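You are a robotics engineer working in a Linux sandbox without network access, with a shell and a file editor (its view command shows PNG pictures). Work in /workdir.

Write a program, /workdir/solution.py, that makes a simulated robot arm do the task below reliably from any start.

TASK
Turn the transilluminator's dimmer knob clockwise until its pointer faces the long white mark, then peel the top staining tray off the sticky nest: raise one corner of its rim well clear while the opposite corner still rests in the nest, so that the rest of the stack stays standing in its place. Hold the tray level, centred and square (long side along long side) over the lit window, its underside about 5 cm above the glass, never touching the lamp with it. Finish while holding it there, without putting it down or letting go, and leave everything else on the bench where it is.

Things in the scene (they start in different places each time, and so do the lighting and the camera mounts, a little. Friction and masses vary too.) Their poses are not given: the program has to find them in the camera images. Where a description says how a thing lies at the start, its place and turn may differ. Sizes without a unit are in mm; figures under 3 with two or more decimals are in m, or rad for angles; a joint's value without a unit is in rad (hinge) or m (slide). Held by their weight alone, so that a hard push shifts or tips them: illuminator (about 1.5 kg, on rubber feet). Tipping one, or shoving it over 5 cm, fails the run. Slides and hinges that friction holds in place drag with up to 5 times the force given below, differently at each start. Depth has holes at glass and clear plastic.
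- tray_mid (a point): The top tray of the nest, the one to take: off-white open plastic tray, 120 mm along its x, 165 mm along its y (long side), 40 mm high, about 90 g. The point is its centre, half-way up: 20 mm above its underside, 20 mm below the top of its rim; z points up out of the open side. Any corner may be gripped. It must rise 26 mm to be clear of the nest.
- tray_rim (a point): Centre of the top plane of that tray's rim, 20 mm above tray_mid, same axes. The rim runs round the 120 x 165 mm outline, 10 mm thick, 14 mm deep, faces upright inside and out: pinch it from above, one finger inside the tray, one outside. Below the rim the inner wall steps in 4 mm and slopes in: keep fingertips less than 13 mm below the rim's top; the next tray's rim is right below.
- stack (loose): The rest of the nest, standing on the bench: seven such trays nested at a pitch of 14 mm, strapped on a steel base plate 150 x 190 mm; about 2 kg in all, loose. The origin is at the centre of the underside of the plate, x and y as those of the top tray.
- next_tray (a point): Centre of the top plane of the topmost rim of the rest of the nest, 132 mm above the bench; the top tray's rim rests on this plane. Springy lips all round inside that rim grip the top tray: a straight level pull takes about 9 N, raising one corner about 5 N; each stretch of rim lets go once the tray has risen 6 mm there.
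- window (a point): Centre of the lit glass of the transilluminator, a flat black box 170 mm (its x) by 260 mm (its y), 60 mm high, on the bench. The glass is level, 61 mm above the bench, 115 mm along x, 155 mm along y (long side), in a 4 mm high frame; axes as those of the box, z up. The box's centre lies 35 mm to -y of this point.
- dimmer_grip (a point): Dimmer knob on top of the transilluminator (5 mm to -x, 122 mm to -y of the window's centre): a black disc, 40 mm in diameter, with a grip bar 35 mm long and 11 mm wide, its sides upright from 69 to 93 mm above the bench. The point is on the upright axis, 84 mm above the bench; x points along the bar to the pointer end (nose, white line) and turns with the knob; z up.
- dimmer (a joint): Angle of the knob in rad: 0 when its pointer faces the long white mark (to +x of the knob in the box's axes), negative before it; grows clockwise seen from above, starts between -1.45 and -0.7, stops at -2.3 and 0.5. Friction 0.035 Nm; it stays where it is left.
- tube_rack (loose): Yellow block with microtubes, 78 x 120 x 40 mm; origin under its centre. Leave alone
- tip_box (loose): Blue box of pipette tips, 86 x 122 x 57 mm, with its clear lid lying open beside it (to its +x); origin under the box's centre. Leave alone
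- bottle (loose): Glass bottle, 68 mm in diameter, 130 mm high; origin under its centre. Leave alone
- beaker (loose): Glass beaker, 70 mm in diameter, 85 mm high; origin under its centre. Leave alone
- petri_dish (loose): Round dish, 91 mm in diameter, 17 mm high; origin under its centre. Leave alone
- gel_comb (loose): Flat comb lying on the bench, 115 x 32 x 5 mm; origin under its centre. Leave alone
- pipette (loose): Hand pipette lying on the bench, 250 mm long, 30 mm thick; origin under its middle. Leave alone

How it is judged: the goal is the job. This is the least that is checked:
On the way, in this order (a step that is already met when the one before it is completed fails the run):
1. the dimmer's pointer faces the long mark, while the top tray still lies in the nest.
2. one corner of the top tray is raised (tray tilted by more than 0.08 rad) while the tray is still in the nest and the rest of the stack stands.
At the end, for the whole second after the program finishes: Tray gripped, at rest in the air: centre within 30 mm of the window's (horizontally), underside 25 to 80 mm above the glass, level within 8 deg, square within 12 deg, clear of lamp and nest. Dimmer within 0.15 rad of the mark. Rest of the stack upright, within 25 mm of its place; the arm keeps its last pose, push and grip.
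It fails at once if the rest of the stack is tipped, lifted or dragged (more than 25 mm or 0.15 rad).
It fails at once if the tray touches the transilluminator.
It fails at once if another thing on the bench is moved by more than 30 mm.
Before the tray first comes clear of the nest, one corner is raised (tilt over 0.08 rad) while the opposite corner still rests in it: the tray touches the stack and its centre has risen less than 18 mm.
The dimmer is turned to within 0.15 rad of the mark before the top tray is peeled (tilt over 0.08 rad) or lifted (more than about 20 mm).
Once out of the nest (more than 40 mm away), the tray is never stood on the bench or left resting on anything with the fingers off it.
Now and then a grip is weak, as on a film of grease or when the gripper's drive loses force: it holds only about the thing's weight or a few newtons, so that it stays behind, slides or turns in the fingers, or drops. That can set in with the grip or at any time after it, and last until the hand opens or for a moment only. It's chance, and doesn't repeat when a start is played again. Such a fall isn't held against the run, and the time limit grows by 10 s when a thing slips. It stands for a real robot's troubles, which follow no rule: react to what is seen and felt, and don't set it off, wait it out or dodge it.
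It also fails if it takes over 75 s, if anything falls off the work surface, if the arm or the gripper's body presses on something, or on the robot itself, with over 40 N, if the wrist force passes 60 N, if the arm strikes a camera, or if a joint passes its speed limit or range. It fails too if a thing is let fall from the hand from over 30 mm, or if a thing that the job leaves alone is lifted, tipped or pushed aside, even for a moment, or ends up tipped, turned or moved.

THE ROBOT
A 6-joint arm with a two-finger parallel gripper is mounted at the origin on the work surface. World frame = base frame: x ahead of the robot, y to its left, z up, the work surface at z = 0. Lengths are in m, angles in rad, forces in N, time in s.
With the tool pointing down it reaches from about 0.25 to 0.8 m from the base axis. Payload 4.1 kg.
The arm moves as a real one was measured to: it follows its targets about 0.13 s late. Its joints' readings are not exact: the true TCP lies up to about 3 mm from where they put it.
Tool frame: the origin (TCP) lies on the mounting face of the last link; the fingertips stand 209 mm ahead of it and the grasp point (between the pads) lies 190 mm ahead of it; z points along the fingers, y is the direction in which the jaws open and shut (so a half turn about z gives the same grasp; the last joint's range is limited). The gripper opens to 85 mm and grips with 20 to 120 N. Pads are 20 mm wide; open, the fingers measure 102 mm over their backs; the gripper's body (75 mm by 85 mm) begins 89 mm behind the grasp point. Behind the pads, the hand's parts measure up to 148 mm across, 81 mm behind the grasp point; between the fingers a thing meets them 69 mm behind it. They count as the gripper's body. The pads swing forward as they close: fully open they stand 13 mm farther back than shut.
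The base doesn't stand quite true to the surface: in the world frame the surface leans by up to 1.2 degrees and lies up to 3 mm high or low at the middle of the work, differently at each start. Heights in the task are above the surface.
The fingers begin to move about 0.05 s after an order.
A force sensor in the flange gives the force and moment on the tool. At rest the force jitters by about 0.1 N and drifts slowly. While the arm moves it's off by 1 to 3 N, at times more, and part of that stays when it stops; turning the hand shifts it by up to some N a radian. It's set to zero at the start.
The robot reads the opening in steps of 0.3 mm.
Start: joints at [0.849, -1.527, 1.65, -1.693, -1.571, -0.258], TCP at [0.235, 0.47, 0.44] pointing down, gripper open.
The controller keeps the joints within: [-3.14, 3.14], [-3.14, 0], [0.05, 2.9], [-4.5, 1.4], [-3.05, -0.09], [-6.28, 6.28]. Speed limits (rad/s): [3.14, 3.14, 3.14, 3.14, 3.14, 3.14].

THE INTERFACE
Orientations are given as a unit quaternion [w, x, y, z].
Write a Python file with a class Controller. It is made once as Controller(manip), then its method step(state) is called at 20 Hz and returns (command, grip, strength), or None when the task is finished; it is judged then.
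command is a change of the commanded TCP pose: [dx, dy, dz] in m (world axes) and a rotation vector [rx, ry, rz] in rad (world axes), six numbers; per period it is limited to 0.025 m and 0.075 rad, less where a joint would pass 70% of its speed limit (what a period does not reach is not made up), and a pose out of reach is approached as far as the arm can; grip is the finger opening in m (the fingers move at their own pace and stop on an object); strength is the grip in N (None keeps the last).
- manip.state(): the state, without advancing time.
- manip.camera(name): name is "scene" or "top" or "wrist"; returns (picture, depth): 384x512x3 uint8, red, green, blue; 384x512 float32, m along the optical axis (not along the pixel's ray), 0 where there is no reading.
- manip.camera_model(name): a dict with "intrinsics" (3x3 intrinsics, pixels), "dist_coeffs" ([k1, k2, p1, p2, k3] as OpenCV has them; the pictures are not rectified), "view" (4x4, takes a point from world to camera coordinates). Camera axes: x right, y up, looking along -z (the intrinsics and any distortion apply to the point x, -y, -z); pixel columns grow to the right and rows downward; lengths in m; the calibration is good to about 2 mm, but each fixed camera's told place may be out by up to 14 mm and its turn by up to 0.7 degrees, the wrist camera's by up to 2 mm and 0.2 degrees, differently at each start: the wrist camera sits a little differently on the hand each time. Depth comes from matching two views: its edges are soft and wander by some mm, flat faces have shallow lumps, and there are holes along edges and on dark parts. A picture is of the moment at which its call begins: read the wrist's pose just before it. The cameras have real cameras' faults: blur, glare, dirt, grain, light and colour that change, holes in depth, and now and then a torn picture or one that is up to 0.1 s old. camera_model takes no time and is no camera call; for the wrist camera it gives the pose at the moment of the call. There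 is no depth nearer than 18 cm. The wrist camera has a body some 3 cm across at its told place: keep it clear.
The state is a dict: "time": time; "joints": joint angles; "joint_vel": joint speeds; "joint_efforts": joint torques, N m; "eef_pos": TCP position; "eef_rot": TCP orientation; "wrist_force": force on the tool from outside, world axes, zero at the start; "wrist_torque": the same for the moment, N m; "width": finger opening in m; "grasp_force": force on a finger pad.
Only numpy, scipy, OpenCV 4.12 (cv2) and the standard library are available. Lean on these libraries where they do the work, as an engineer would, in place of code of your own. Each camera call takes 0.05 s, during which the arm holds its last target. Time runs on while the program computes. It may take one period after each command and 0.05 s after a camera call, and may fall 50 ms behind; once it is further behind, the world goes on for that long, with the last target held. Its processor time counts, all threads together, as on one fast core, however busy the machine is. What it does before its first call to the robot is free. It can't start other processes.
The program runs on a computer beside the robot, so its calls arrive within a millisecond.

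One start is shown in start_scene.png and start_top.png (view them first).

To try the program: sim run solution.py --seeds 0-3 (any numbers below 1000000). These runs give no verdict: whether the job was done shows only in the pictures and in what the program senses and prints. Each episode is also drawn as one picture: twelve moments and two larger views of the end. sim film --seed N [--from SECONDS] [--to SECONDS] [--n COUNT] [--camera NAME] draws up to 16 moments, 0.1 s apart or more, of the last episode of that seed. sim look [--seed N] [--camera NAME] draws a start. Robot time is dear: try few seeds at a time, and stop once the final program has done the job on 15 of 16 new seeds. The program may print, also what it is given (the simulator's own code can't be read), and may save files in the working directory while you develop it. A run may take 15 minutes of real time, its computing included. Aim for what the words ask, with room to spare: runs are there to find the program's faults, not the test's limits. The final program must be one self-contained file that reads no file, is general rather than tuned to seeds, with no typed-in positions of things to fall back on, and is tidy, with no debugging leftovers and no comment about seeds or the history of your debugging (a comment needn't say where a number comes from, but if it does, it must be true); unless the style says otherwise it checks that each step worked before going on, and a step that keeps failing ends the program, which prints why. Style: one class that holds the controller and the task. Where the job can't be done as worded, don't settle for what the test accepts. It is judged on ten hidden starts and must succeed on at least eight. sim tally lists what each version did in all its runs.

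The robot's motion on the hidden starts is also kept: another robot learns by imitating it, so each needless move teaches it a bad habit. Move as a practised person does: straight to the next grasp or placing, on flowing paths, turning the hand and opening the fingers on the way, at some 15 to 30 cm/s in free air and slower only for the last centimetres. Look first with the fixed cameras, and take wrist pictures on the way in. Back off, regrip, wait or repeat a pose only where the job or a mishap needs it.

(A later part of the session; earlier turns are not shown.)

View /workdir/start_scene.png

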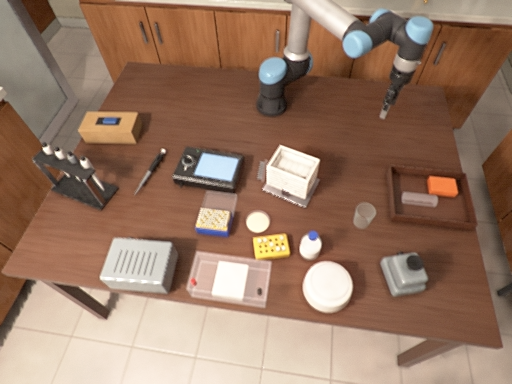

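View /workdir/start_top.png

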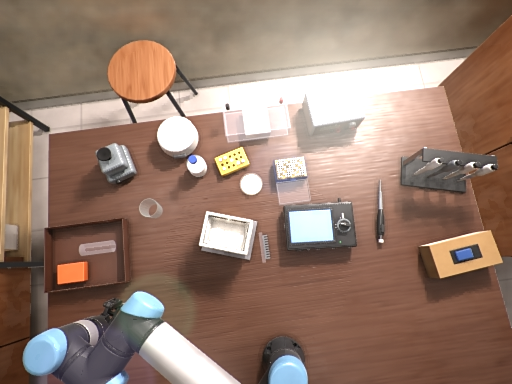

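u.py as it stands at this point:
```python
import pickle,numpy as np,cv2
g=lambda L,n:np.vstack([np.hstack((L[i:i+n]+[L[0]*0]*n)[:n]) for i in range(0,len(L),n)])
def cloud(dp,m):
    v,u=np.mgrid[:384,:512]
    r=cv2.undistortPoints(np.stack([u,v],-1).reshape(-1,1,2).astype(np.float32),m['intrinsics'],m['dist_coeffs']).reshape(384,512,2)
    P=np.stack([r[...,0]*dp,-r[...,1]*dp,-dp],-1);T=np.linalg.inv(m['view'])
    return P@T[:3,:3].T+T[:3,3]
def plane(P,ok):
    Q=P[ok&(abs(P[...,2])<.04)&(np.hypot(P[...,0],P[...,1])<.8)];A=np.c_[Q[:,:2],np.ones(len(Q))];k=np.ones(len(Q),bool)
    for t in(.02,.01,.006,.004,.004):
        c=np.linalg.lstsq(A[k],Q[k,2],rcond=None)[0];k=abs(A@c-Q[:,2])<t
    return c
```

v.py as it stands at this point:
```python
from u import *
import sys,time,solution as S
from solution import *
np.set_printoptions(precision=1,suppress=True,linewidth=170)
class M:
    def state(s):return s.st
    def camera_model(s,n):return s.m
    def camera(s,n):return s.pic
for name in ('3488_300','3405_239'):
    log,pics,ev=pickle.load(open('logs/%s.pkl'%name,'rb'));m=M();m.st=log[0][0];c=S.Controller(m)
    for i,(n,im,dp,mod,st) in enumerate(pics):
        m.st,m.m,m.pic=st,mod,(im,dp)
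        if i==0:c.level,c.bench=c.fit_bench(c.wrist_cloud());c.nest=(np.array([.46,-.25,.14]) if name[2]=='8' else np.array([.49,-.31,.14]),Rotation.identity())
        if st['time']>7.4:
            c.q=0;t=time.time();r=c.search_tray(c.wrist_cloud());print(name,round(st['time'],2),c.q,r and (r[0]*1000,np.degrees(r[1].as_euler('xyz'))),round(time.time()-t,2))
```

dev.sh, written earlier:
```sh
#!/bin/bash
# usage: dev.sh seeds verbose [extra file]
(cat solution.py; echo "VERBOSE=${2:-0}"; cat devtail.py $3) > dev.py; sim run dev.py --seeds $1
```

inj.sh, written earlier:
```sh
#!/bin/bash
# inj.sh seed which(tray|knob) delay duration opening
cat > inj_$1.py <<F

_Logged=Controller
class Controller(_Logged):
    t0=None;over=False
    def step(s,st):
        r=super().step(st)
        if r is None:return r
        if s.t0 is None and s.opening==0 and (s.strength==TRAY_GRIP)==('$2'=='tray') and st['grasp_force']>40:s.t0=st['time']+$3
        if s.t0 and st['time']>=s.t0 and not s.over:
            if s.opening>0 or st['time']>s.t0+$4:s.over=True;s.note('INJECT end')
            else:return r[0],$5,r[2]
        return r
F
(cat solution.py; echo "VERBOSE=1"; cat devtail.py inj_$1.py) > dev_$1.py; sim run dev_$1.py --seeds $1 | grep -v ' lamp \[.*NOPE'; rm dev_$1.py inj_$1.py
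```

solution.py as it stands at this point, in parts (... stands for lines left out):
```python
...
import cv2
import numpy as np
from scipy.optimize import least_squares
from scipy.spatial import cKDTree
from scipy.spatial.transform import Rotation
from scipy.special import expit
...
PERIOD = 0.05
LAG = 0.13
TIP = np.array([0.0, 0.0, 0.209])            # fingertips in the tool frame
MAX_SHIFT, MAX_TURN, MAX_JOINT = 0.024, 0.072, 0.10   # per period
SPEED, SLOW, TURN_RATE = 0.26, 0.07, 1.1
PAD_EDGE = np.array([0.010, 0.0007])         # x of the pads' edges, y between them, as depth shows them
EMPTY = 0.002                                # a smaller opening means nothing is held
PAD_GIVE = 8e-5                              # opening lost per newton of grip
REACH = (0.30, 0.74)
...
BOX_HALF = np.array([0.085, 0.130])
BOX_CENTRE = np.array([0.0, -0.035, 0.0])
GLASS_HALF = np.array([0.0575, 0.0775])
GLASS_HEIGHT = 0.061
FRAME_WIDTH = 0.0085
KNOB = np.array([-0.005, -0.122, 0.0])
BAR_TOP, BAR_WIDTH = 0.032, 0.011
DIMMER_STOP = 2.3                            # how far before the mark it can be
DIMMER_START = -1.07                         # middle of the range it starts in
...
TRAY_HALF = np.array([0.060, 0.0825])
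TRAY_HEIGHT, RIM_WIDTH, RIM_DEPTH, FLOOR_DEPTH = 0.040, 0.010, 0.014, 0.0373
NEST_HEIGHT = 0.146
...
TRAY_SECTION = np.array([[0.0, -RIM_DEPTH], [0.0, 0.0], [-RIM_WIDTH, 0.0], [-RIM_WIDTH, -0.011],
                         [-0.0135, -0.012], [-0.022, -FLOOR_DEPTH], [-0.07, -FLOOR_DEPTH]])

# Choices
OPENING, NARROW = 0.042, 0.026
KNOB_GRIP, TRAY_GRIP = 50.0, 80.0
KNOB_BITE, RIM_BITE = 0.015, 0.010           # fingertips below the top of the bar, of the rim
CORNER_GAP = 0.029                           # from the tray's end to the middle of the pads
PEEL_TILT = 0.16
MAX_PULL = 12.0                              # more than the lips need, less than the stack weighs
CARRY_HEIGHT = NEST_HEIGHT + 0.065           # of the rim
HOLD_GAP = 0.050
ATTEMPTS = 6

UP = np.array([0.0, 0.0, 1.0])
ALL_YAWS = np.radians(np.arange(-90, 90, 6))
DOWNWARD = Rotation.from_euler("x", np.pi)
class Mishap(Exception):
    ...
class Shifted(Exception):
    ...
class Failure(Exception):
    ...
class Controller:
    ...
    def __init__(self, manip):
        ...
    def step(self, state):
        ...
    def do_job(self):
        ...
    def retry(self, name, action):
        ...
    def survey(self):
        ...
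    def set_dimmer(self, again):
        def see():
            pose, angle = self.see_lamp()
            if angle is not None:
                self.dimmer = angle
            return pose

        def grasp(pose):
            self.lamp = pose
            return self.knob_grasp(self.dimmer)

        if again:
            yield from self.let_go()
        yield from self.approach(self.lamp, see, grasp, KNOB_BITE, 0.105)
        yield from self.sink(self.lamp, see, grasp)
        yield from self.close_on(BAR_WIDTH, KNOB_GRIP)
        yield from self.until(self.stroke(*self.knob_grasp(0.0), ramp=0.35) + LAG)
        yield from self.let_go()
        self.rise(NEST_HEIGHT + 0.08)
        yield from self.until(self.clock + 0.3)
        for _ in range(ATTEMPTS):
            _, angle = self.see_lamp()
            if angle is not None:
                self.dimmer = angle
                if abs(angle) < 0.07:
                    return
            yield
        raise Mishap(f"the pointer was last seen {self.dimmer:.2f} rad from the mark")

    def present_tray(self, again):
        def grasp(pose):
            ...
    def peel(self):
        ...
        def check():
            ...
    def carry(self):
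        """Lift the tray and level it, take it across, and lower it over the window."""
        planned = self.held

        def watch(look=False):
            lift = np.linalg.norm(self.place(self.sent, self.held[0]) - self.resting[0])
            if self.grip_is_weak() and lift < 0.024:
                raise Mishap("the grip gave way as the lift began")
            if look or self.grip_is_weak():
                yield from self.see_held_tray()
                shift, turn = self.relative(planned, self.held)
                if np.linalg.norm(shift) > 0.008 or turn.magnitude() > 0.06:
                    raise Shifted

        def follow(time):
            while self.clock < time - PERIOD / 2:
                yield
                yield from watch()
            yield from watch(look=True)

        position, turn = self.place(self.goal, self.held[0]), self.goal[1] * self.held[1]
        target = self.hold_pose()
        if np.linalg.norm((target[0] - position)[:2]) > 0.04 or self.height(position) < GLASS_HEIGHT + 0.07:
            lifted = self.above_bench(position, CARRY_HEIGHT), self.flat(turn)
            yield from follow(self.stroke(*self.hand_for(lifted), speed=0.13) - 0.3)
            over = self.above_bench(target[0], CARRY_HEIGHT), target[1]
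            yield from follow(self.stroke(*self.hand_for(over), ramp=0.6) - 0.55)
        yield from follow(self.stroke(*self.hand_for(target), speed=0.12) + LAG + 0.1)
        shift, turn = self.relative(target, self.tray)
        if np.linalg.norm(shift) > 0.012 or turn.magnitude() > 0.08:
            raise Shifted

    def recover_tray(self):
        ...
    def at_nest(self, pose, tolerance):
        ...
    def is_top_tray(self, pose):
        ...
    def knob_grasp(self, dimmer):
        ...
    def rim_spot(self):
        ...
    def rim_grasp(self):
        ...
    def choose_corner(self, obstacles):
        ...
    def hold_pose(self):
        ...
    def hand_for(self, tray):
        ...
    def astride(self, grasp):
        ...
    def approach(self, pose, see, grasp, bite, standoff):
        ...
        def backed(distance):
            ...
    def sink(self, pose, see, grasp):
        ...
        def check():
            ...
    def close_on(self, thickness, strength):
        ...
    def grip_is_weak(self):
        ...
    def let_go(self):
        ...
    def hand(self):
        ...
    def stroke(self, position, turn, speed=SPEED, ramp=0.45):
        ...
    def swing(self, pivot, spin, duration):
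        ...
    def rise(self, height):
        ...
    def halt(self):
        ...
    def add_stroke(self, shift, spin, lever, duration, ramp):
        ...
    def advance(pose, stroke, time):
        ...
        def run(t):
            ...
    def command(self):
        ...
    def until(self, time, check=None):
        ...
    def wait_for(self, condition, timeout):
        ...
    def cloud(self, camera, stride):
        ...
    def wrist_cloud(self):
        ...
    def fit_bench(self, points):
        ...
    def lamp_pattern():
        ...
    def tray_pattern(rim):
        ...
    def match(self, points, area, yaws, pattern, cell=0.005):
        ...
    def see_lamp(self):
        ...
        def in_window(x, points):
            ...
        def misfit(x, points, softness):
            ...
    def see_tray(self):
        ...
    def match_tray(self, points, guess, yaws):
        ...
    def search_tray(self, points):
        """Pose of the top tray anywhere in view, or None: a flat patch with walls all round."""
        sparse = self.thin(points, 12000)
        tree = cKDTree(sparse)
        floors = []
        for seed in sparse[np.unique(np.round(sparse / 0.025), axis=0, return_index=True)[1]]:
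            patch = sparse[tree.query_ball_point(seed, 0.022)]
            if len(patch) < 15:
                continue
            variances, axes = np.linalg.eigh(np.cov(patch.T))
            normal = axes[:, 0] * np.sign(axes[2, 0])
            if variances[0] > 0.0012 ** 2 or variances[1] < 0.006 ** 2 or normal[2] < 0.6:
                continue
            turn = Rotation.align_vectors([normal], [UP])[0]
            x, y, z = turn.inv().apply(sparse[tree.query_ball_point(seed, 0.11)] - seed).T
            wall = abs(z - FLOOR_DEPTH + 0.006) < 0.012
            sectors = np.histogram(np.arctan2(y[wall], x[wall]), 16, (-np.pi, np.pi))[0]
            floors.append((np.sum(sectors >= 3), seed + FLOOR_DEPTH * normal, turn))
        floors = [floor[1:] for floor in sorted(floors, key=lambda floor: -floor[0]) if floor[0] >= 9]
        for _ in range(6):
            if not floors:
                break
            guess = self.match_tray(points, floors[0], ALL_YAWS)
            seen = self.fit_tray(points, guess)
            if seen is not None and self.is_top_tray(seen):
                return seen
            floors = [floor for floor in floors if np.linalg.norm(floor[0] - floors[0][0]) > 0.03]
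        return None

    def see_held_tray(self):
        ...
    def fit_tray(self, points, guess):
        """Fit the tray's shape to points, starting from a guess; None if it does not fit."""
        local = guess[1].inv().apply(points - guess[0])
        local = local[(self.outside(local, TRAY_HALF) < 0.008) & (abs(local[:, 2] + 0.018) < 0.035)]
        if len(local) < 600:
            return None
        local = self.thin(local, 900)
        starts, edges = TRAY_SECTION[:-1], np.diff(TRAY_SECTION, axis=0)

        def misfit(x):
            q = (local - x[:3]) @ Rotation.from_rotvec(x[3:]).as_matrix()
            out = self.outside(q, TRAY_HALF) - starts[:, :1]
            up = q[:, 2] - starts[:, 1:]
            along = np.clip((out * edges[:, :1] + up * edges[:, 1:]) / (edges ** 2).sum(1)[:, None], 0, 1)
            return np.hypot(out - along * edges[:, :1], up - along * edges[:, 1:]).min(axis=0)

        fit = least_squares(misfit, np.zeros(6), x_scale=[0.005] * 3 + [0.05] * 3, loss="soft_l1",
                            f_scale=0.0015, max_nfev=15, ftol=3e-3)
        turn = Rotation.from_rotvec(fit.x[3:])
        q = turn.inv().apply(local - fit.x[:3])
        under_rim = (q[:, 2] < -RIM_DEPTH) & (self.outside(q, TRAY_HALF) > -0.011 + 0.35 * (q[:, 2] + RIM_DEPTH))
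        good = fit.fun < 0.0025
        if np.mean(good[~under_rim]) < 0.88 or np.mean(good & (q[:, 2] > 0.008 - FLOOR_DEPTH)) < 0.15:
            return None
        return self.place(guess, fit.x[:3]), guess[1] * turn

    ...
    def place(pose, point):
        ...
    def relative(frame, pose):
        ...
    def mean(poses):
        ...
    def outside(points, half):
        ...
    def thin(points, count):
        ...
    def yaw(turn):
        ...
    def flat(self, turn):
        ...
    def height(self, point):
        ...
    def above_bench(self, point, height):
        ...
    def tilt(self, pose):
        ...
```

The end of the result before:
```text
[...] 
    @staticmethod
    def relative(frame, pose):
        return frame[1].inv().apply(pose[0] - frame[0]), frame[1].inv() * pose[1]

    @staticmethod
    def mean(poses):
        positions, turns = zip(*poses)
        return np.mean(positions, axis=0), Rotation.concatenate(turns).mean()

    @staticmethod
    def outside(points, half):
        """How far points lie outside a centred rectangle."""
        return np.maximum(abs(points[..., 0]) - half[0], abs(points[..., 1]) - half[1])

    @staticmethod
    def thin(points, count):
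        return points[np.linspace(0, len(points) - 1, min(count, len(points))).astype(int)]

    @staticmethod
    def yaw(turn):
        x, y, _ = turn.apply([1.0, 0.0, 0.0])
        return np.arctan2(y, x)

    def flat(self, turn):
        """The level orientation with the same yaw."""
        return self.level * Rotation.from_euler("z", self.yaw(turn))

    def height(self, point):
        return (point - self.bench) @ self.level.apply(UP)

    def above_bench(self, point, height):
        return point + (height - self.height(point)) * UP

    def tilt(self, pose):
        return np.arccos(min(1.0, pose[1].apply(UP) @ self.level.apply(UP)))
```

```bash
cd /workdir; cat > v.py <<'E'
from u import *
import glob,solution as S
from solution import *
np.set_printoptions(precision=1,suppress=True,linewidth=170)
class M:
    def state(s):return s.st
    def camera_model(s,n):return s.m
    def camera(s,n):return s.pic
I=np.full((900,1500,3),255,np.uint8)
for k,f in enumerate(sorted(glob.glob('logs/*'))):
    try:log,pics,ev=pickle.load(open(f,'rb'))
    except Exception:continue
    m=M();m.st=log[0][0];c=S.Controller(m);o=[]
    m.st,m.m,m.pic=pics[0][4],pics[0][3],pics[0][1:3];c.level,c.bench=c.fit_bench(c.wrist_cloud())
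    e=[x for x in ev if ' lamp [' in x]
    if not e:continue
    kn=np.array(e[-1].split('[')[1].split(']')[0].split(),float)/1000
    for n,im,dp,mod,st in pics[2:7]:
        m.st,m.m,m.pic=st,mod,(im,dp);P=c.wrist_cloud()-kn;r=np.hypot(P[:,0],P[:,1])
        o.append(int(((r<.025)&(P[:,2]>.02)&(P[:,2]<.04)).sum()))
    print(f,o,'mean',int(pics[3][1].mean()),'miss',sum(' lamp -' in x or ' tray -' in x for x in ev),[x.split(']')[1].split()[1] for x in e][:6])
    if k%5==0:
        T=np.array([st['eef_pos']+Rotation.from_quat(st['eef_rot'],scalar_first=True).apply(TIP) for st,*_ in log]);t=np.array([l[0]['time'] for l in log])
        col=tuple(int(x) for x in np.random.RandomState(k).randint(0,200,3))
        cv2.polylines(I,[np.c_[750-T[:,1]*1400,450-T[:,2]*1700].astype(np.int32)],False,col,1,cv2.LINE_AA)
        v=np.linalg.norm(np.diff(T,axis=0),axis=1)/np.diff(t)
        if k<6:cv2.polylines(I,[np.c_[t[1:]*85,880-v*1200].astype(np.int32)],False,col,1,cv2.LINE_AA)
cv2.imwrite('a.png',I)
E
python3 v.py
```

View /workdir/a.png

```text
logs/3181_8.pkl [130, 145, 164, 210, 301] mean 97 miss 0 ['-64.2', '-62.3', '-61.5', '-61.0', '-1.7']
logs/3233_374.pkl [132, 155, 188, 353, 314] mean 107 miss 0 ['-55.9', '-56.5', '-55.2', 'None', '-1.1']
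logs/3263_344.pkl [145, 172, 190, 325, 249] mean 91 miss 0 ['-82.9', '-80.6', '-80.0', 'None', '-1.7']
logs/3290_-94.pkl [141, 329, 0, 0, 0] mean 100 miss 0 ['-81.6', '-81.3', '-80.9', 'None', '1.0']
logs/3318_316.pkl [126, 133, 175, 326, 305] mean 114 miss 0 ['-70.1', '-68.5', '-70.2', 'None', '-1.3']
logs/3381_511.pkl [139, 147, 180, 286, 0] mean 70 miss 0 ['-77.1', '-77.7', '-78.2', '-1.0']
logs/3405_239.pkl [140, 165, 185, 286, 271] mean 85 miss 17 ['-57.7', '-56.7', '-55.0', 'None', '0.9']
logs/3439_630.pkl [144, 152, 179, 314, 315] mean 78 miss 0 ['-76.2', '-75.4', '-74.6', 'None', '-0.2']
logs/3458_251.pkl [131, 134, 154, 329, 274] mean 108 miss 0 ['-42.5', '-42.2', '-40.2', 'None', '-0.3']
logs/3475_224.pkl [143, 158, 165, 308, 265] mean 94 miss 0 ['-76.3', '-76.0', '-77.9', 'None', '-0.6']
logs/3488_300.pkl [102, 348, 0, 0, 0] mean 108 miss 7 ['-49.6', '-48.2', '-48.0', 'None', '0.2']
logs/3493_224.pkl [88, 280, 0, 0, 0] mean 78 miss 0 ['-42.8', '-42.0', '-41.6', 'None', '-0.3']
logs/3497_179.pkl [131, 2, 160, 305, 289] mean 73 miss 0 ['-75.5', '-76.4', '-75.4', 'None', '-0.4']
logs/3506_-4.pkl [137, 158, 196, 349, 295] mean 73 miss 0 ['-65.0', '-65.3', '-66.4', 'None', '-1.0']
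logs/3521_244.pkl [136, 0, 0, 0, 0] mean 101 miss 6 ['-66.0', '-64.4', '-67.3', 'None', '0.3']
logs/3553_357.pkl [127, 128, 157, 284, 106] mean 68 miss 0 ['-49.0', '-45.3', '-48.7', '0.7']
logs/3596_442.pkl [127, 144, 157, 334, 259] mean 121 miss 0 ['-69.5', '-70.1', '-70.1', 'None', '1.0']
logs/3626_70.pkl [125, 156, 173, 282, 0] mean 142 miss 0 ['-58.0', '-56.2', '-57.3', '0.2']
logs/3711_444.pkl [128, 141, 207, 220, 267] mean 110 miss 0 ['-78.3', '-77.0', '-78.9', '-80.0', '1.1']
logs/3793_384.pkl [116, 136, 179, 274, 0] mean 107 miss 0 ['-56.2', '-53.7', '-55.1', '0.9']
logs/3798_30.pkl [116, 137, 161, 323, 279] mean 104 miss 0 ['-45.6', '-44.6', '-44.8', 'None', '-0.8']
logs/3815_171.pkl [116, 149, 181, 293, 256] mean 84 miss 0 ['-49.1', '-47.5', '-46.2', 'None', '-0.3']
logs/3819_419.pkl [138, 149, 169, 342, 289] mean 118 miss 0 ['-79.2', '-79.0', '-80.4', 'None', '-0.9']
logs/3877_248.pkl [120, 119, 187, 272, 0] mean 105 miss 0 ['-63.9', '-63.7', '-64.6', '-0.1']
logs/3902_152.pkl [130, 299, 204, 120, 322] mean 122 miss 0 ['-75.2', '-76.3', '-79.4', 'None', '-16.4', '-15.9']
logs/3934_77.pkl [121, 157, 186, 268, 0] mean 116 miss 0 ['-49.2', '-50.2', '-49.2', '0.4']
```

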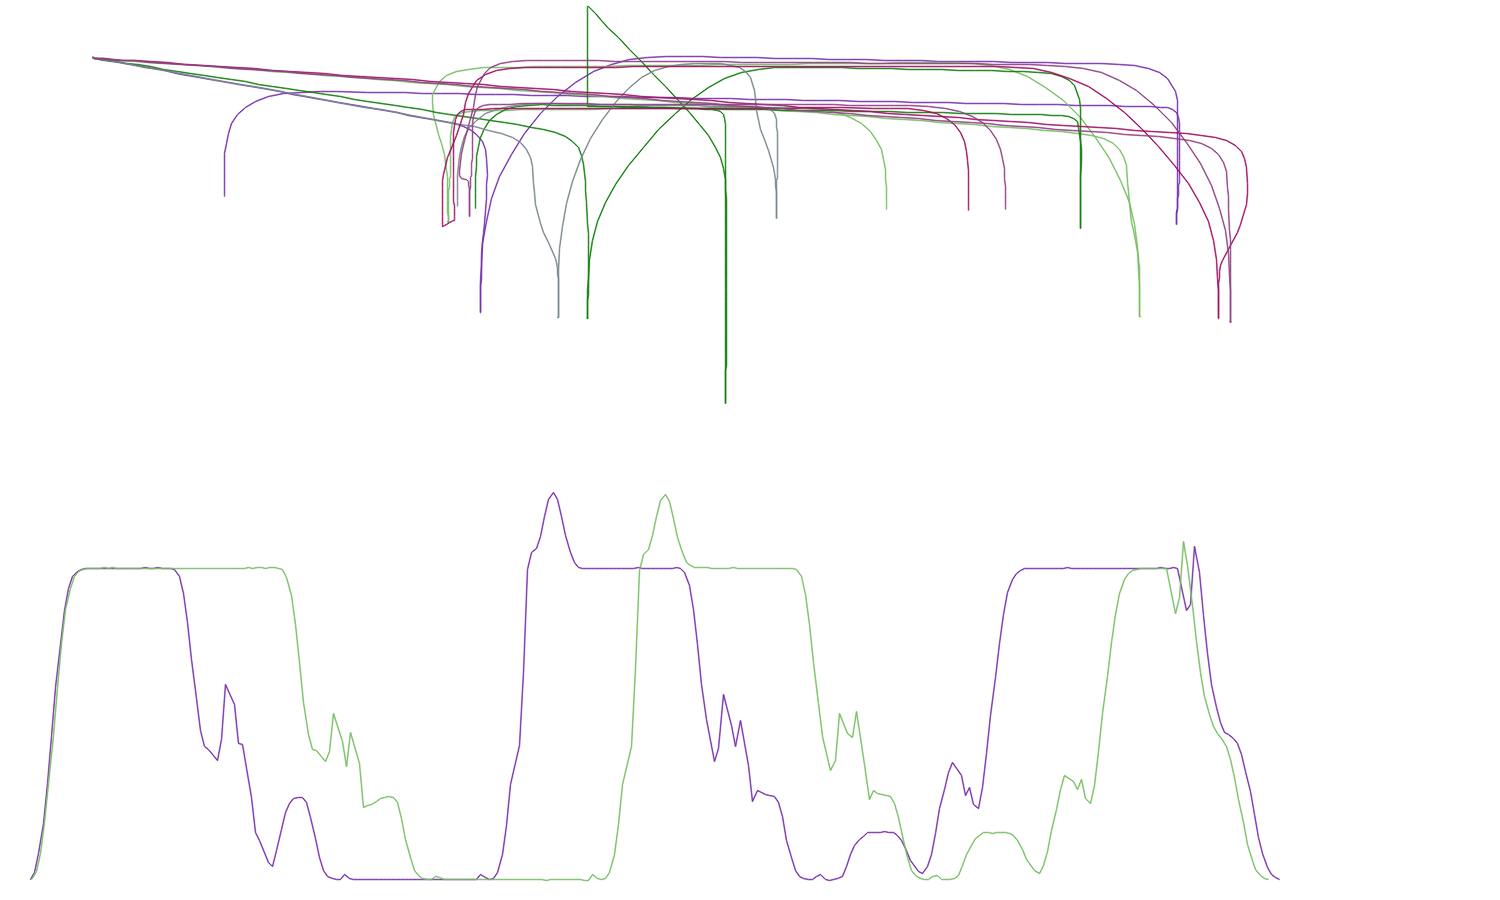

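```bash
cd /workdir; python3 - <<'E'
s=open('solution.py').read()
def rep(a,b):
    global s
    assert s.count(a)==1,a
    s=s.replace(a,b)
rep('''ramp=0.35) + LAG)
''','''ramp=0.35) + LAG)
        if not self.grip_is_weak() and self.state["width"] < BAR_WIDTH:
            self.dimmer = 0.0    # The bar lies flat between the pads, so it has come round with them.
''')
rep('''                if abs(angle) < 0.07:
                    return
            yield
        raise Mishap(f"the pointer was last seen {self.dimmer:.2f} rad from the mark")
''','''                if abs(angle) < DIMMER_TOLERANCE:
                    break
            yield
        if abs(self.dimmer) >= DIMMER_TOLERANCE:
            raise Mishap(f"the pointer was last seen {self.dimmer:.2f} rad from the mark")
''')
rep("PEEL_TILT = 0.16\n","DIMMER_TOLERANCE = 0.07\nPEEL_TILT = 0.16\n")
rep('''+ LAG + 0.1)
''','''+ LAG + 0.1)
        if self.grip_is_weak():
            yield from follow(self.clock + 1.0)    # Make sure the tray is not creeping out.
''')
rep('''        under_rim = (q[:, 2] < -RIM_DEPTH) & (self.outside(q, TRAY_HALF) > -0.011 + 0.35 * (q[:, 2] + RIM_DEPTH))
''','''        # What shows beneath the overhanging rim is not the tray, and does not count against the fit.
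        below = -RIM_DEPTH - q[:, 2]
        under_rim = (below > 0) & (self.outside(q, TRAY_HALF) > -0.011 - 0.35 * below)
''')
s=s.replace("for seed in sparse","for spot in sparse").replace("(seed, ","(spot, ").replace("- seed)","- spot)").replace("seed + FLOOR","spot + FLOOR")
assert 'seed' not in s
open('solution.py','w').write(s)
E
sed -n 196,400p solution.py; sim run solution.py --seeds 2000-2007 | grep -v drawn
```

```text
            yield from self.approach(self.tray, self.see_tray, grasp, RIM_BITE, 0.09)
        yield from self.sink(self.tray, self.see_tray, grasp)
        if self.resting is None:
            self.nest = self.tray
        self.resting = self.tray
        yield from self.close_on(RIM_WIDTH, TRAY_GRIP)
        self.held = self.relative(self.hand(), self.tray)
        if self.at_nest(self.tray, 0.02) and abs(self.tray[0][2] - self.nest[0][2]) < 0.018:
            yield from self.peel()
        deadline = self.clock + 20.0
        while self.clock < deadline:
            try:
                return (yield from self.carry())
            except Shifted:
                print("The tray moved in the fingers; making up for it.")
                self.halt()
        raise Failure("the tray keeps moving in the fingers")

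    def peel(self):
        """Swing the gripped corner up about the underside of the opposite one."""
        def check():
            if self.grip_is_weak():
                raise Mishap("the grip gave way in the peel")
            if (self.unloaded - self.state["wrist_force"])[2] > MAX_PULL:
                raise Mishap("the tray does not come loose")

        pivot = self.place(self.tray, np.r_[-self.corner * (TRAY_HALF - 0.004), -RIM_DEPTH])
        diagonal = np.r_[self.corner * TRAY_HALF, 0.0] / np.linalg.norm(TRAY_HALF)
        peeled = self.flat(self.tray[1]) * Rotation.from_rotvec(PEEL_TILT * np.cross(diagonal, UP))
        yield from self.until(self.swing(pivot, (peeled * self.tray[1].inv()).as_rotvec(), 1.0), check)
        yield from self.see_held_tray()
        if self.tilt(self.tray) < 0.11 or self.held[0][2] > -RIM_BITE / 2:
            raise Mishap("the corner did not come up with the fingers")

    def carry(self):
        """Lift the tray and level it, take it across, and lower it over the window."""
        planned = self.held

        def watch(look=False):
            lift = np.linalg.norm(self.place(self.sent, self.held[0]) - self.resting[0])
            if self.grip_is_weak() and lift < 0.024:
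                raise Mishap("the grip gave way as the lift began")
            if look or self.grip_is_weak():
                yield from self.see_held_tray()
                shift, turn = self.relative(planned, self.held)
                if np.linalg.norm(shift) > 0.008 or turn.magnitude() > 0.06:
                    raise Shifted

        def follow(time):
            while self.clock < time - PERIOD / 2:
                yield
                yield from watch()
            yield from watch(look=True)

        position, turn = self.place(self.goal, self.held[0]), self.goal[1] * self.held[1]
        target = self.hold_pose()
        if np.linalg.norm((target[0] - position)[:2]) > 0.04 or self.height(position) < GLASS_HEIGHT + 0.07:
            lifted = self.above_bench(position, CARRY_HEIGHT), self.flat(turn)
            yield from follow(self.stroke(*self.hand_for(lifted), speed=0.13) - 0.3)
            over = self.above_bench(target[0], CARRY_HEIGHT), target[1]
            yield from follow(self.stroke(*self.hand_for(over), ramp=0.6) - 0.55)
        yield from follow(self.stroke(*self.hand_for(target), speed=0.12) + LAG + 0.1)
        if self.grip_is_weak():
            yield from follow(self.clock + 1.0)    # Make sure the tray is not creeping out.
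        shift, turn = self.relative(target, self.tray)
        if np.linalg.norm(shift) > 0.012 or turn.magnitude() > 0.08:
            raise Shifted

    def recover_tray(self):
        """Open the hand and find where the tray lies now; returns the points seen round it."""
        yield from self.let_go()
        yield from self.until(self.clock + LAG)
        points = self.wrist_cloud()
        seen = self.fit_tray(points, self.resting or self.nest)
        heights = [0.26, 0.26, 0.38, 0.38]
        while seen is None or not self.is_top_tray(seen):
            if not heights:
                raise Failure("the tray is lost, or does not lie open side up")
            position, turn = self.goal
            height = max(heights.pop(0), self.height(position))
            end = self.stroke(self.above_bench(position, height), self.flat(turn) * DOWNWARD)
            yield from self.until(end + 2 * LAG)
            points = self.wrist_cloud()
            seen = self.search_tray(points)
        self.tray = seen
        return points

    def at_nest(self, pose, tolerance):
        return np.linalg.norm((pose[0] - self.nest[0])[:2]) < tolerance

    def is_top_tray(self, pose):
        """False for the next tray of the nest, which looks the same but lies lower."""
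        return not (self.at_nest(pose, 0.04) and pose[0][2] < self.nest[0][2] - RIM_DEPTH / 2)

    # ------------------------------------------------------------------ grasps

    def knob_grasp(self, dimmer):
        turn = self.lamp[1] * Rotation.from_euler("z", -dimmer) * DOWNWARD
        return self.place(self.lamp, KNOB + (BAR_TOP - KNOB_BITE) * UP), turn

    def rim_spot(self):
        return np.r_[self.corner * (TRAY_HALF - [RIM_WIDTH / 2, CORNER_GAP]), -RIM_BITE]

    def rim_grasp(self):
        """Astride a long side next to the chosen corner, with the camera over the tray."""
        turn = self.tray[1] * Rotation.from_euler("z", -self.corner[1] * np.pi / 2) * DOWNWARD
        return self.place(self.tray, self.rim_spot()), turn

    def choose_corner(self, obstacles):
        """The corner with room for the hand, within easy reach, and with the least travel and turning."""
        local = self.tray[1].inv().apply(obstacles - self.tray[0])
        obstacles = obstacles[(self.outside(local, TRAY_HALF) > 0.005)
                              & (np.linalg.norm(obstacles - self.goal[0], axis=1) > 0.045)]
        options = []
        for corner in ((1, 1), (1, -1), (-1, 1), (-1, -1)):
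            self.corner = np.array(corner)
            grasp = self.rim_grasp()
            self.held = self.relative(grasp, self.tray)
            x, y, z = grasp[1].inv().apply(obstacles - grasp[0]).T
            fingers = (z < 0.003) & (abs(x) < 0.022) & (abs(y) < np.minimum(0.033 - 0.5 * z, 0.08))
            body = (z < -0.09) & (abs(x) < 0.05) & (abs(y) < 0.08)
            cost = 0.02 * np.sum(fingers | body)
            path = [self.goal, grasp, self.hand_for(self.hold_pose())]
            for a, b in zip(path, path[1:]):
                radius = np.linalg.norm(self.place(b, -TIP)[:2])
                cost += np.linalg.norm(b[0] - a[0]) + 0.3 * (b[1] * a[1].inv()).magnitude()
                cost += 10 * abs(radius - np.clip(radius, *REACH))
            options.append((cost - self.astride(grasp), corner))
        self.corner = np.array(min(options)[1])

    def hold_pose(self):
        """The tray's pose over the window, whichever way round is nearer."""
        half_turns = np.round((self.yaw(self.tray[1]) - self.yaw(self.lamp[1])) / np.pi)
        return (self.place(self.lamp, (HOLD_GAP + TRAY_HEIGHT) * UP),
                self.lamp[1] * Rotation.from_euler("z", half_turns * np.pi))

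    def hand_for(self, tray):
        turn = tray[1] * self.held[1].inv()
        return tray[0] - turn.apply(self.held[0]), turn

    def astride(self, grasp):
        """Whether the open fingers can go straight on to a grasp from where they are."""
        shift, turn = self.relative(grasp, self.goal)
        return np.linalg.norm(shift[:2]) < 0.01 and abs(shift[2]) < 0.05 and turn.magnitude() < 0.25

    def approach(self, pose, see, grasp, bite, standoff):
        """Fly in and come down to just over a thing, steering by wrist pictures on the way.
        see() gives the thing's pose or None; grasp(pose) adopts a pose and gives the hand's."""
        def backed(distance):
            position, turn = grasp(pose)
            return position - distance * turn.apply(UP), turn

        self.opening = OPENING
        lowest = pose[0][2] - 0.004
        start = backed(standoff)
        if np.linalg.norm((start[0] - self.goal[0])[:2]) > 0.04:
            if self.height(self.goal[0]) < NEST_HEIGHT + 0.03:
                yield from self.until(self.rise(NEST_HEIGHT + 0.06) - 0.3)
            start = backed(max(standoff, NEST_HEIGHT + 0.03 - self.height(backed(0.0)[0])))
        yield from self.until(self.stroke(*start) - 0.4)
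        end = self.stroke(*backed(bite + 0.012), speed=0.12, ramp=0.4)
        sightings = []
        for number in range(9):
            yield from self.until(end - 0.6 + 0.2 * number)
            seen = see()
            if seen is None:
                continue
            # While the hand comes down, a stale picture shows things too low, never too high.
            sightings.append(seen)
            top = max(position[2] for position, _ in sightings)
            position, turn = self.mean([s for s in sightings if s[0][2] > top - 0.0015][-2:])
            pose = np.r_[position[:2], max(position[2], lowest)], turn
            self.stroke(*backed(bite + 0.012), speed=0.1, ramp=0.25)
            if number >= 2 and len(sightings) >= 2:
                return
        raise Mishap("the wrist camera does not see the place to grip")

    def sink(self, pose, see, grasp):
        """Go the last centimetres, then confirm the place with a picture that no motion can spoil."""
        def check():
            if (self.state["wrist_force"] - force)[2] > 10.0:
                raise Mishap("the fingers met something on the way down")

        force = self.state["wrist_force"]
        for _ in range(ATTEMPTS):
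            end = self.stroke(*grasp(pose), speed=SLOW, ramp=0.2)
            yield from self.until(end - 0.1, check)
            self.opening = NARROW
            yield from self.until(end + LAG + PERIOD / 2, check)
            pose = see() or see() or pose
            if np.linalg.norm(grasp(pose)[0] - self.goal[0]) < 0.0018:
                return
        raise Mishap("the place to grip does not keep still")

    def close_on(self, thickness, strength):
        self.unloaded = self.state["wrist_force"]
        self.opening, self.strength = 0.0, strength
        yield from self.wait_for(lambda: self.state["grasp_force"] > 0.9 * strength, 0.6)
        width, force = self.state["width"], self.state["grasp_force"]
        if self.grip_is_weak() or abs(width + PAD_GIVE * force - thickness) > 0.0025:
            raise Mishap(f"the fingers closed to {1000 * width:.1f} mm with {force:.0f} N")

    def grip_is_weak(self):
        return self.state["width"] < EMPTY or self.state["grasp_force"] < 0.4 * self.strength

seed 2000: ran (15.02 s, 0.22 s of it while the program computed)
  peaks (forces smoothed over 0.04 s; joint_speed as a share of its limit): {'wrist_N': 11.53, 'joint_speed': 0.35}
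  printed:
    Done: the tray is held over the window.
seed 2001: ran (17.51 s, 0.21 s of it while the program computed)
  peaks (forces smoothed over 0.04 s; joint_speed as a share of its limit): {'wrist_N': 6.79, 'joint_speed': 0.35}
  printed:
    Mishap while taking the tray: the grip gave way in the peel
    Done: the tray is held over the window.
seed 2002: ran (12.97 s, 0.17 s of it while the program computed)
  peaks (forces smoothed over 0.04 s; joint_speed as a share of its limit): {'wrist_N': 8.49, 'joint_speed': 0.44}
  printed:
    Done: the tray is held over the window.
seed 2003: ran (15.72 s, 0.22 s of it while the program computed)
  peaks (forces smoothed over 0.04 s; joint_speed as a share of its limit): {'wrist_N': 6.53, 'joint_speed': 0.35}
  printed:
    Done: the tray is held over the window.
seed 2004: ran (14.91 s, 0.21 s of it while the program computed)
  peaks (forces smoothed over 0.04 s; joint_speed as a share of its limit): {'wrist_N': 4.62, 'joint_speed': 0.35}
  printed:
    Done: the tray is held over the window.
seed 2005: ran (16.56 s, 0.21 s of it while the program computed)
  peaks (forces smoothed over 0.04 s; joint_speed as a share of its limit): {'wrist_N': 10.71, 'joint_speed': 0.38}
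  printed:
    Done: the tray is held over the window.
seed 2006: ran (16.96 s, 0.21 s of it while the program computed)
  peaks (forces smoothed over 0.04 s; joint_speed as a share of its limit): {'wrist_N': 7.69, 'joint_speed': 0.35}
  printed:
    Done: the tray is held over the window.
seed 2007: ran (13.62 s, 0.23 s of it while the program computed)
  peaks (forces smoothed over 0.04 s; joint_speed as a share of its limit): {'wrist_N': 6.44, 'joint_speed': 0.36}
  printed:
    Done: the tray is held over the window.
8 run
```

```bash
cd /workdir; sim run solution.py --seeds 2008-2015 | grep -v drawn; sim film --seed 2002 --from 6.8 --to 9.6 --n 12 --camera scene; ls pics | grep _20; sim tally | tail -8
```

```text
seed 2008: ran (14.96 s, 0.21 s of it while the program computed)
  peaks (forces smoothed over 0.04 s; joint_speed as a share of its limit): {'wrist_N': 8.37, 'joint_speed': 0.41}
  printed:
    Done: the tray is held over the window.
seed 2009: ran (17.27 s, 0.23 s of it while the program computed)
  peaks (forces smoothed over 0.04 s; joint_speed as a share of its limit): {'wrist_N': 15.16, 'joint_speed': 0.35}
  printed:
    Done: the tray is held over the window.
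seed 2010: ran (15.17 s, 0.23 s of it while the program computed)
  peaks (forces smoothed over 0.04 s; joint_speed as a share of its limit): {'wrist_N': 11.56, 'joint_speed': 0.35}
  printed:
    Done: the tray is held over the window.
seed 2011: ran (15.41 s, 0.21 s of it while the program computed)
  peaks (forces smoothed over 0.04 s; joint_speed as a share of its limit): {'wrist_N': 5.99, 'joint_speed': 0.36}
  printed:
    Done: the tray is held over the window.
seed 2012: ran (15.61 s, 0.21 s of it while the program computed)
  peaks (forces smoothed over 0.04 s; joint_speed as a share of its limit): {'wrist_N': 11.9, 'joint_speed': 0.4}
  printed:
    Mishap while taking the tray: the grip gave way in the peel
    Done: the tray is held over the window.
seed 2013: ran (17.65 s, 0.2 s of it while the program computed)
  peaks (forces smoothed over 0.04 s; joint_speed as a share of its limit): {'wrist_N': 7.93, 'joint_speed': 0.35}
  printed:
    Done: the tray is held over the window.
seed 2014: ran (16.1 s, 0.2 s of it while the program computed)
  peaks (forces smoothed over 0.04 s; joint_speed as a share of its limit): {'wrist_N': 7.24, 'joint_speed': 0.35}
  printed:
    Done: the tray is held over the window.
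seed 2015: ran (13.87 s, 0.22 s of it while the program computed)
  peaks (forces smoothed over 0.04 s; joint_speed as a share of its limit): {'wrist_N': 7.78, 'joint_speed': 0.35}
  printed:
    Done: the tray is held over the window.
8 run
picture: /workdir/pics/part_1_2002.png
film_70_2000.png
film_70_2001.png
film_70_2002.png
film_70_2003.png
film_70_2004.png
film_70_2005.png
film_70_2006.png
film_70_2007.png
film_78_2008.png
film_78_2009.png
film_78_2010.png
film_78_2011.png
film_78_2012.png
film_78_2013.png
film_78_2014.png
film_78_2015.png
part_1_2002.png
version 14, dev_2.py: 1 runs, on seeds 2; peak wrist force 8 N, highest fall 49 mm, largest shift of a thing to be left alone 0 mm
version 15, dev_3.py: 1 runs, on seeds 3; peak wrist force 8 N, highest fall 28 mm, largest shift of a thing to be left alone 12 mm
version 16, dev_4.py: 1 runs, on seeds 4; peak wrist force 6 N, highest fall 31 mm, largest shift of a thing to be left alone 0 mm
version 17, dev_2.py: 1 runs, on seeds 2; peak wrist force 8 N, highest fall 61 mm, largest shift of a thing to be left alone 0 mm
version 18, dev_4.py: 1 runs, on seeds 4; peak wrist force 6 N, highest fall 62 mm, largest shift of a thing to be left alone 0 mm
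version 19, dev_6.py: 1 runs, on seeds 6; peak wrist force 6 N, highest fall 0 mm, largest shift of a thing to be left alone 0 mm
version 20, dev.py: 12 runs, on seeds 100-111; peak wrist force 12 N, highest fall 2 mm, largest shift of a thing to be left alone 0 mm
version 21, solution.py as it stands: 16 runs, on seeds 2000-2015; peak wrist force 15 N, highest fall 0 mm, largest shift of a thing to be left alone 0 mm
```

```bash
cd /workdir; python3 -c "
from u import *
import glob
L=[cv2.resize(cv2.imread(f)[675:],(800,300),interpolation=cv2.INTER_AREA) for f in sorted(glob.glob('pics/film_7*_20*.png'))]
cv2.imwrite('a.png',g(L[:8],2));cv2.imwrite('b.png',g(L[8:],2))"; sim tally | head -14
```

View /workdir/a.png

View /workdir/b.png

View /workdir/pics/part_1_2002.png

```text
versions 1-9: 40 runs
version 10, dev_2.py: 1 runs, on seeds 2; peak wrist force 11 N, highest fall 0 mm, largest shift of a thing to be left alone 0 mm
version 11, dev_5.py: 1 runs, on seeds 5; peak wrist force 11 N, highest fall 0 mm, largest shift of a thing to be left alone 0 mm
version 12, dev_2.py: 1 runs, on seeds 2; peak wrist force 8 N, highest fall 57 mm, largest shift of a thing to be left alone 0 mm
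version 13, dev_3.py: 1 runs, on seeds 3; peak wrist force 8 N, highest fall 28 mm, largest shift of a thing to be left alone 14 mm
version 14, dev_2.py: 1 runs, on seeds 2; peak wrist force 8 N, highest fall 49 mm, largest shift of a thing to be left alone 0 mm
version 15, dev_3.py: 1 runs, on seeds 3; peak wrist force 8 N, highest fall 28 mm, largest shift of a thing to be left alone 12 mm
version 16, dev_4.py: 1 runs, on seeds 4; peak wrist force 6 N, highest fall 31 mm, largest shift of a thing to be left alone 0 mm
version 17, dev_2.py: 1 runs, on seeds 2; peak wrist force 8 N, highest fall 61 mm, largest shift of a thing to be left alone 0 mm
version 18, dev_4.py: 1 runs, on seeds 4; peak wrist force 6 N, highest fall 62 mm, largest shift of a thing to be left alone 0 mm
version 19, dev_6.py: 1 runs, on seeds 6; peak wrist force 6 N, highest fall 0 mm, largest shift of a thing to be left alone 0 mm
version 20, dev.py: 12 runs, on seeds 100-111; peak wrist force 12 N, highest fall 2 mm, largest shift of a thing to be left alone 0 mm
version 21, solution.py as it stands: 16 runs, on seeds 2000-2015; peak wrist force 15 N, highest fall 0 mm, largest shift of a thing to be left alone 0 mm
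```

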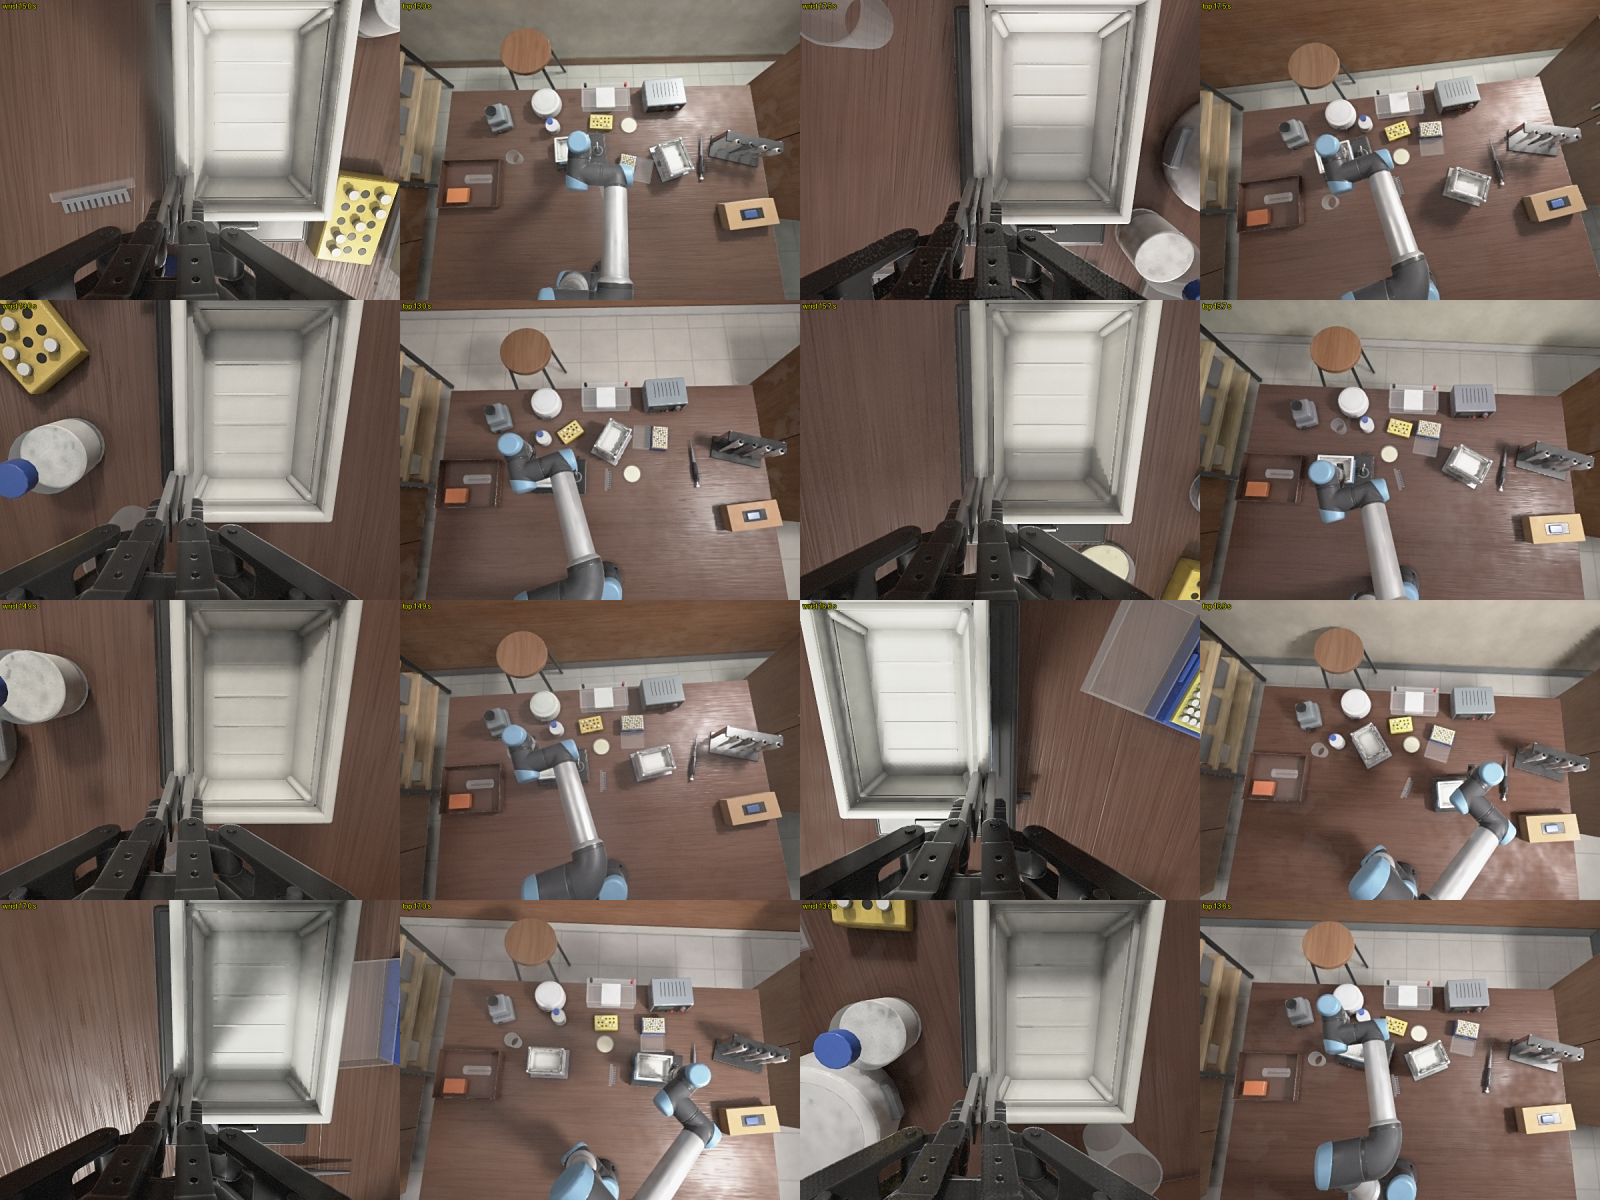

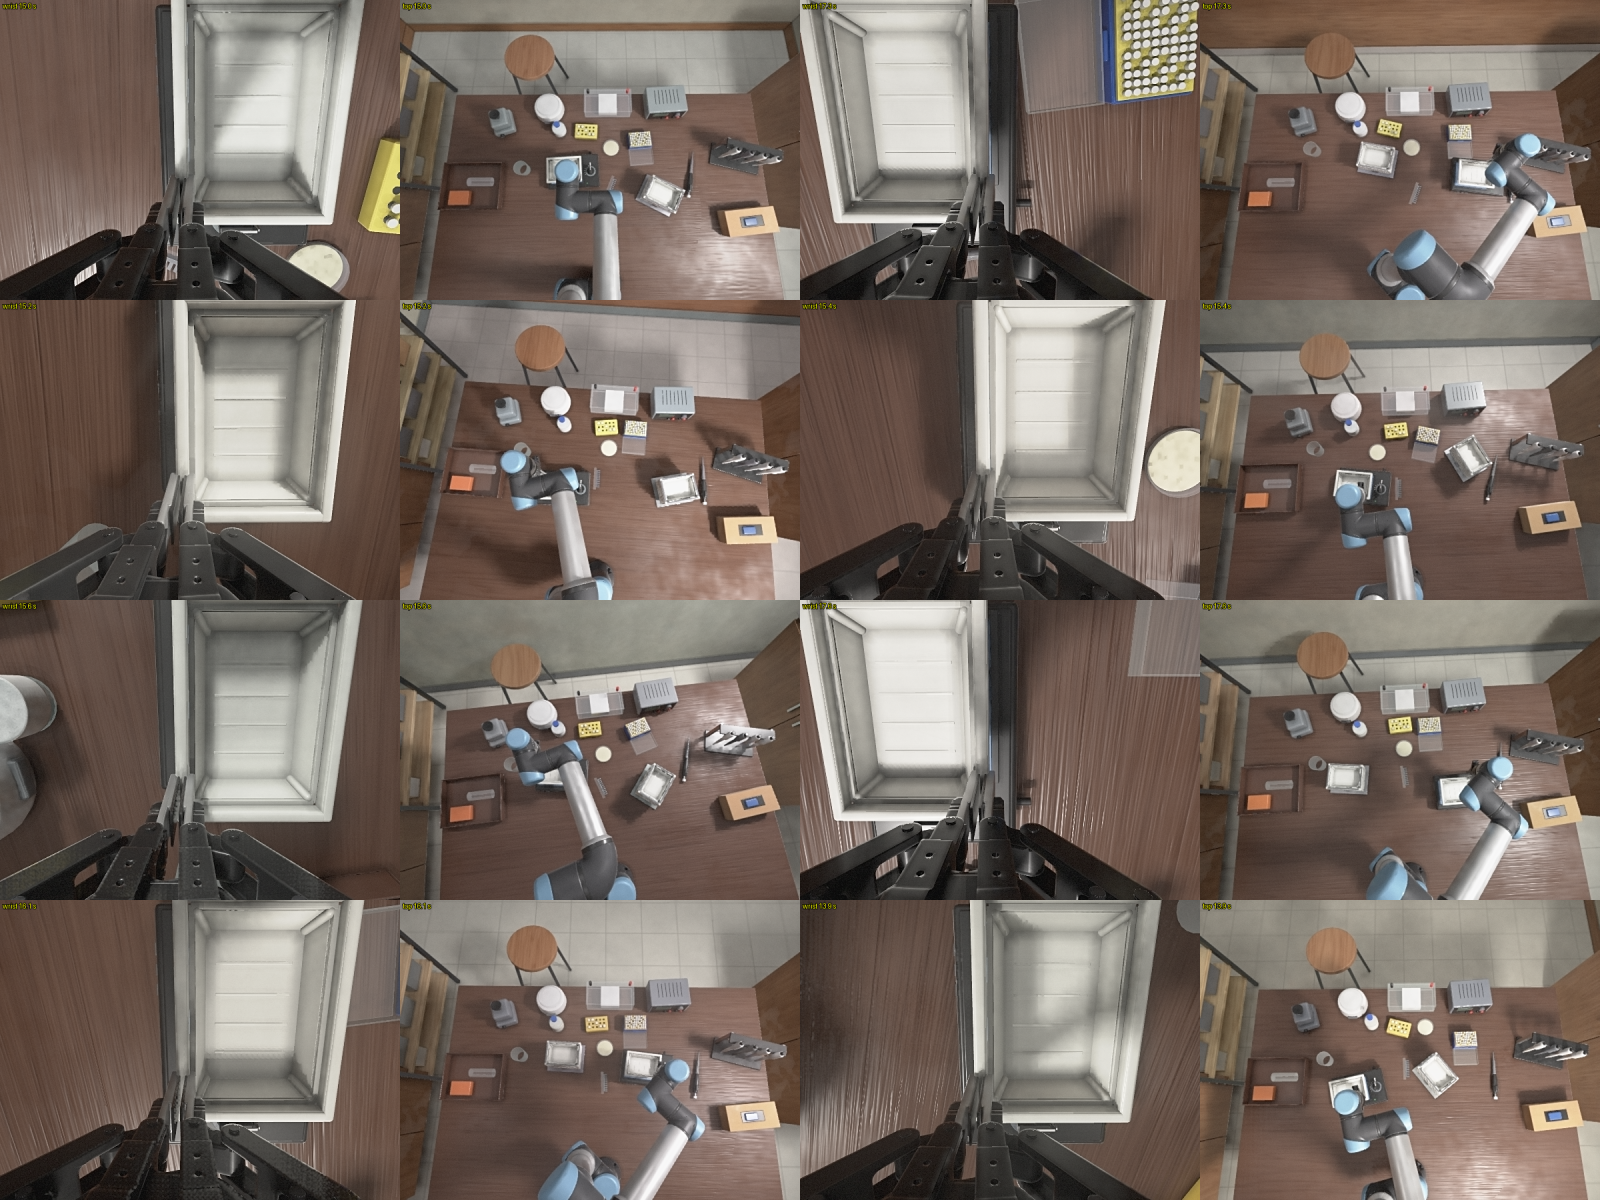

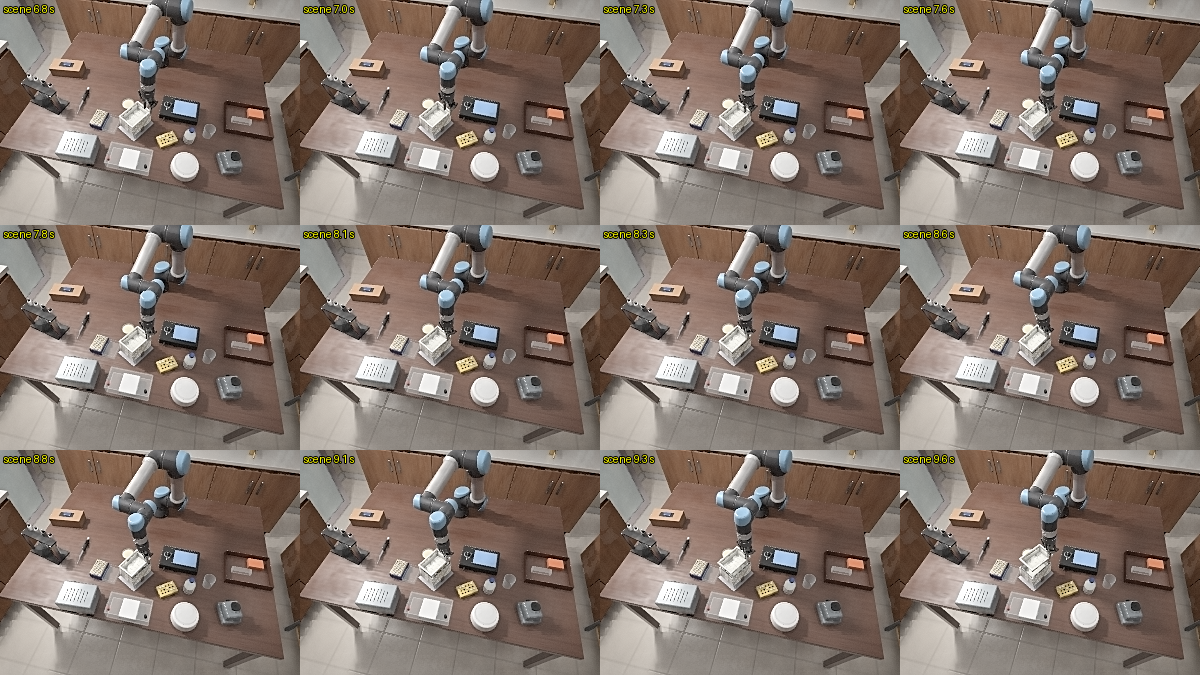

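```bash
cd /workdir; cat > v.py <<'E'
from u import *
from solution import *
class M:
    def state(s):return s.st
    def camera_model(s,n):return s.m
    def camera(s,n):return s.pic
log,pics,ev=pickle.load(open('logs/3488_300.pkl','rb'));m=M()
def use(p):m.st,m.m,m.pic=p[4],p[3],p[1:3]
use(pics[0]);c=Controller(m);c.level,c.bench=c.fit_bench(c.wrist_cloud())
c.nest=c.resting=(np.array([.458,-.247,.1405]),Rotation.from_euler('z',-.92))
use(next(p for p in pics if p[4]['time']>13));c.state=m.st;c.sent=c.origin=c.goal=c.hand()
c.task=c.recover_tray();n=0
while c.step(m.st) is not None:n+=1
print(m.st['time'],n,c.tray[0].round(4),round(c.height(c.tray[0]),4))
E
python3 v.py; rm -rf data fly logs __pycache__ grab.py fly.py off.py u.py v.py v1.py lg.py pv.py ev.py dev.py dev.sh devtail.py inj.sh out_*.txt a.png b.png c.png; ls; sim tally | tail -1
```

```text
13.4167 12 [0.3313 0.0607 0.0377] 0.0384
pics
solution.py
start_scene.png
start_top.png
version 21, solution.py as it stands: 16 runs, on seeds 2000-2015; peak wrist force 15 N, highest fall 0 mm, largest shift of a thing to be left alone 0 mm
```

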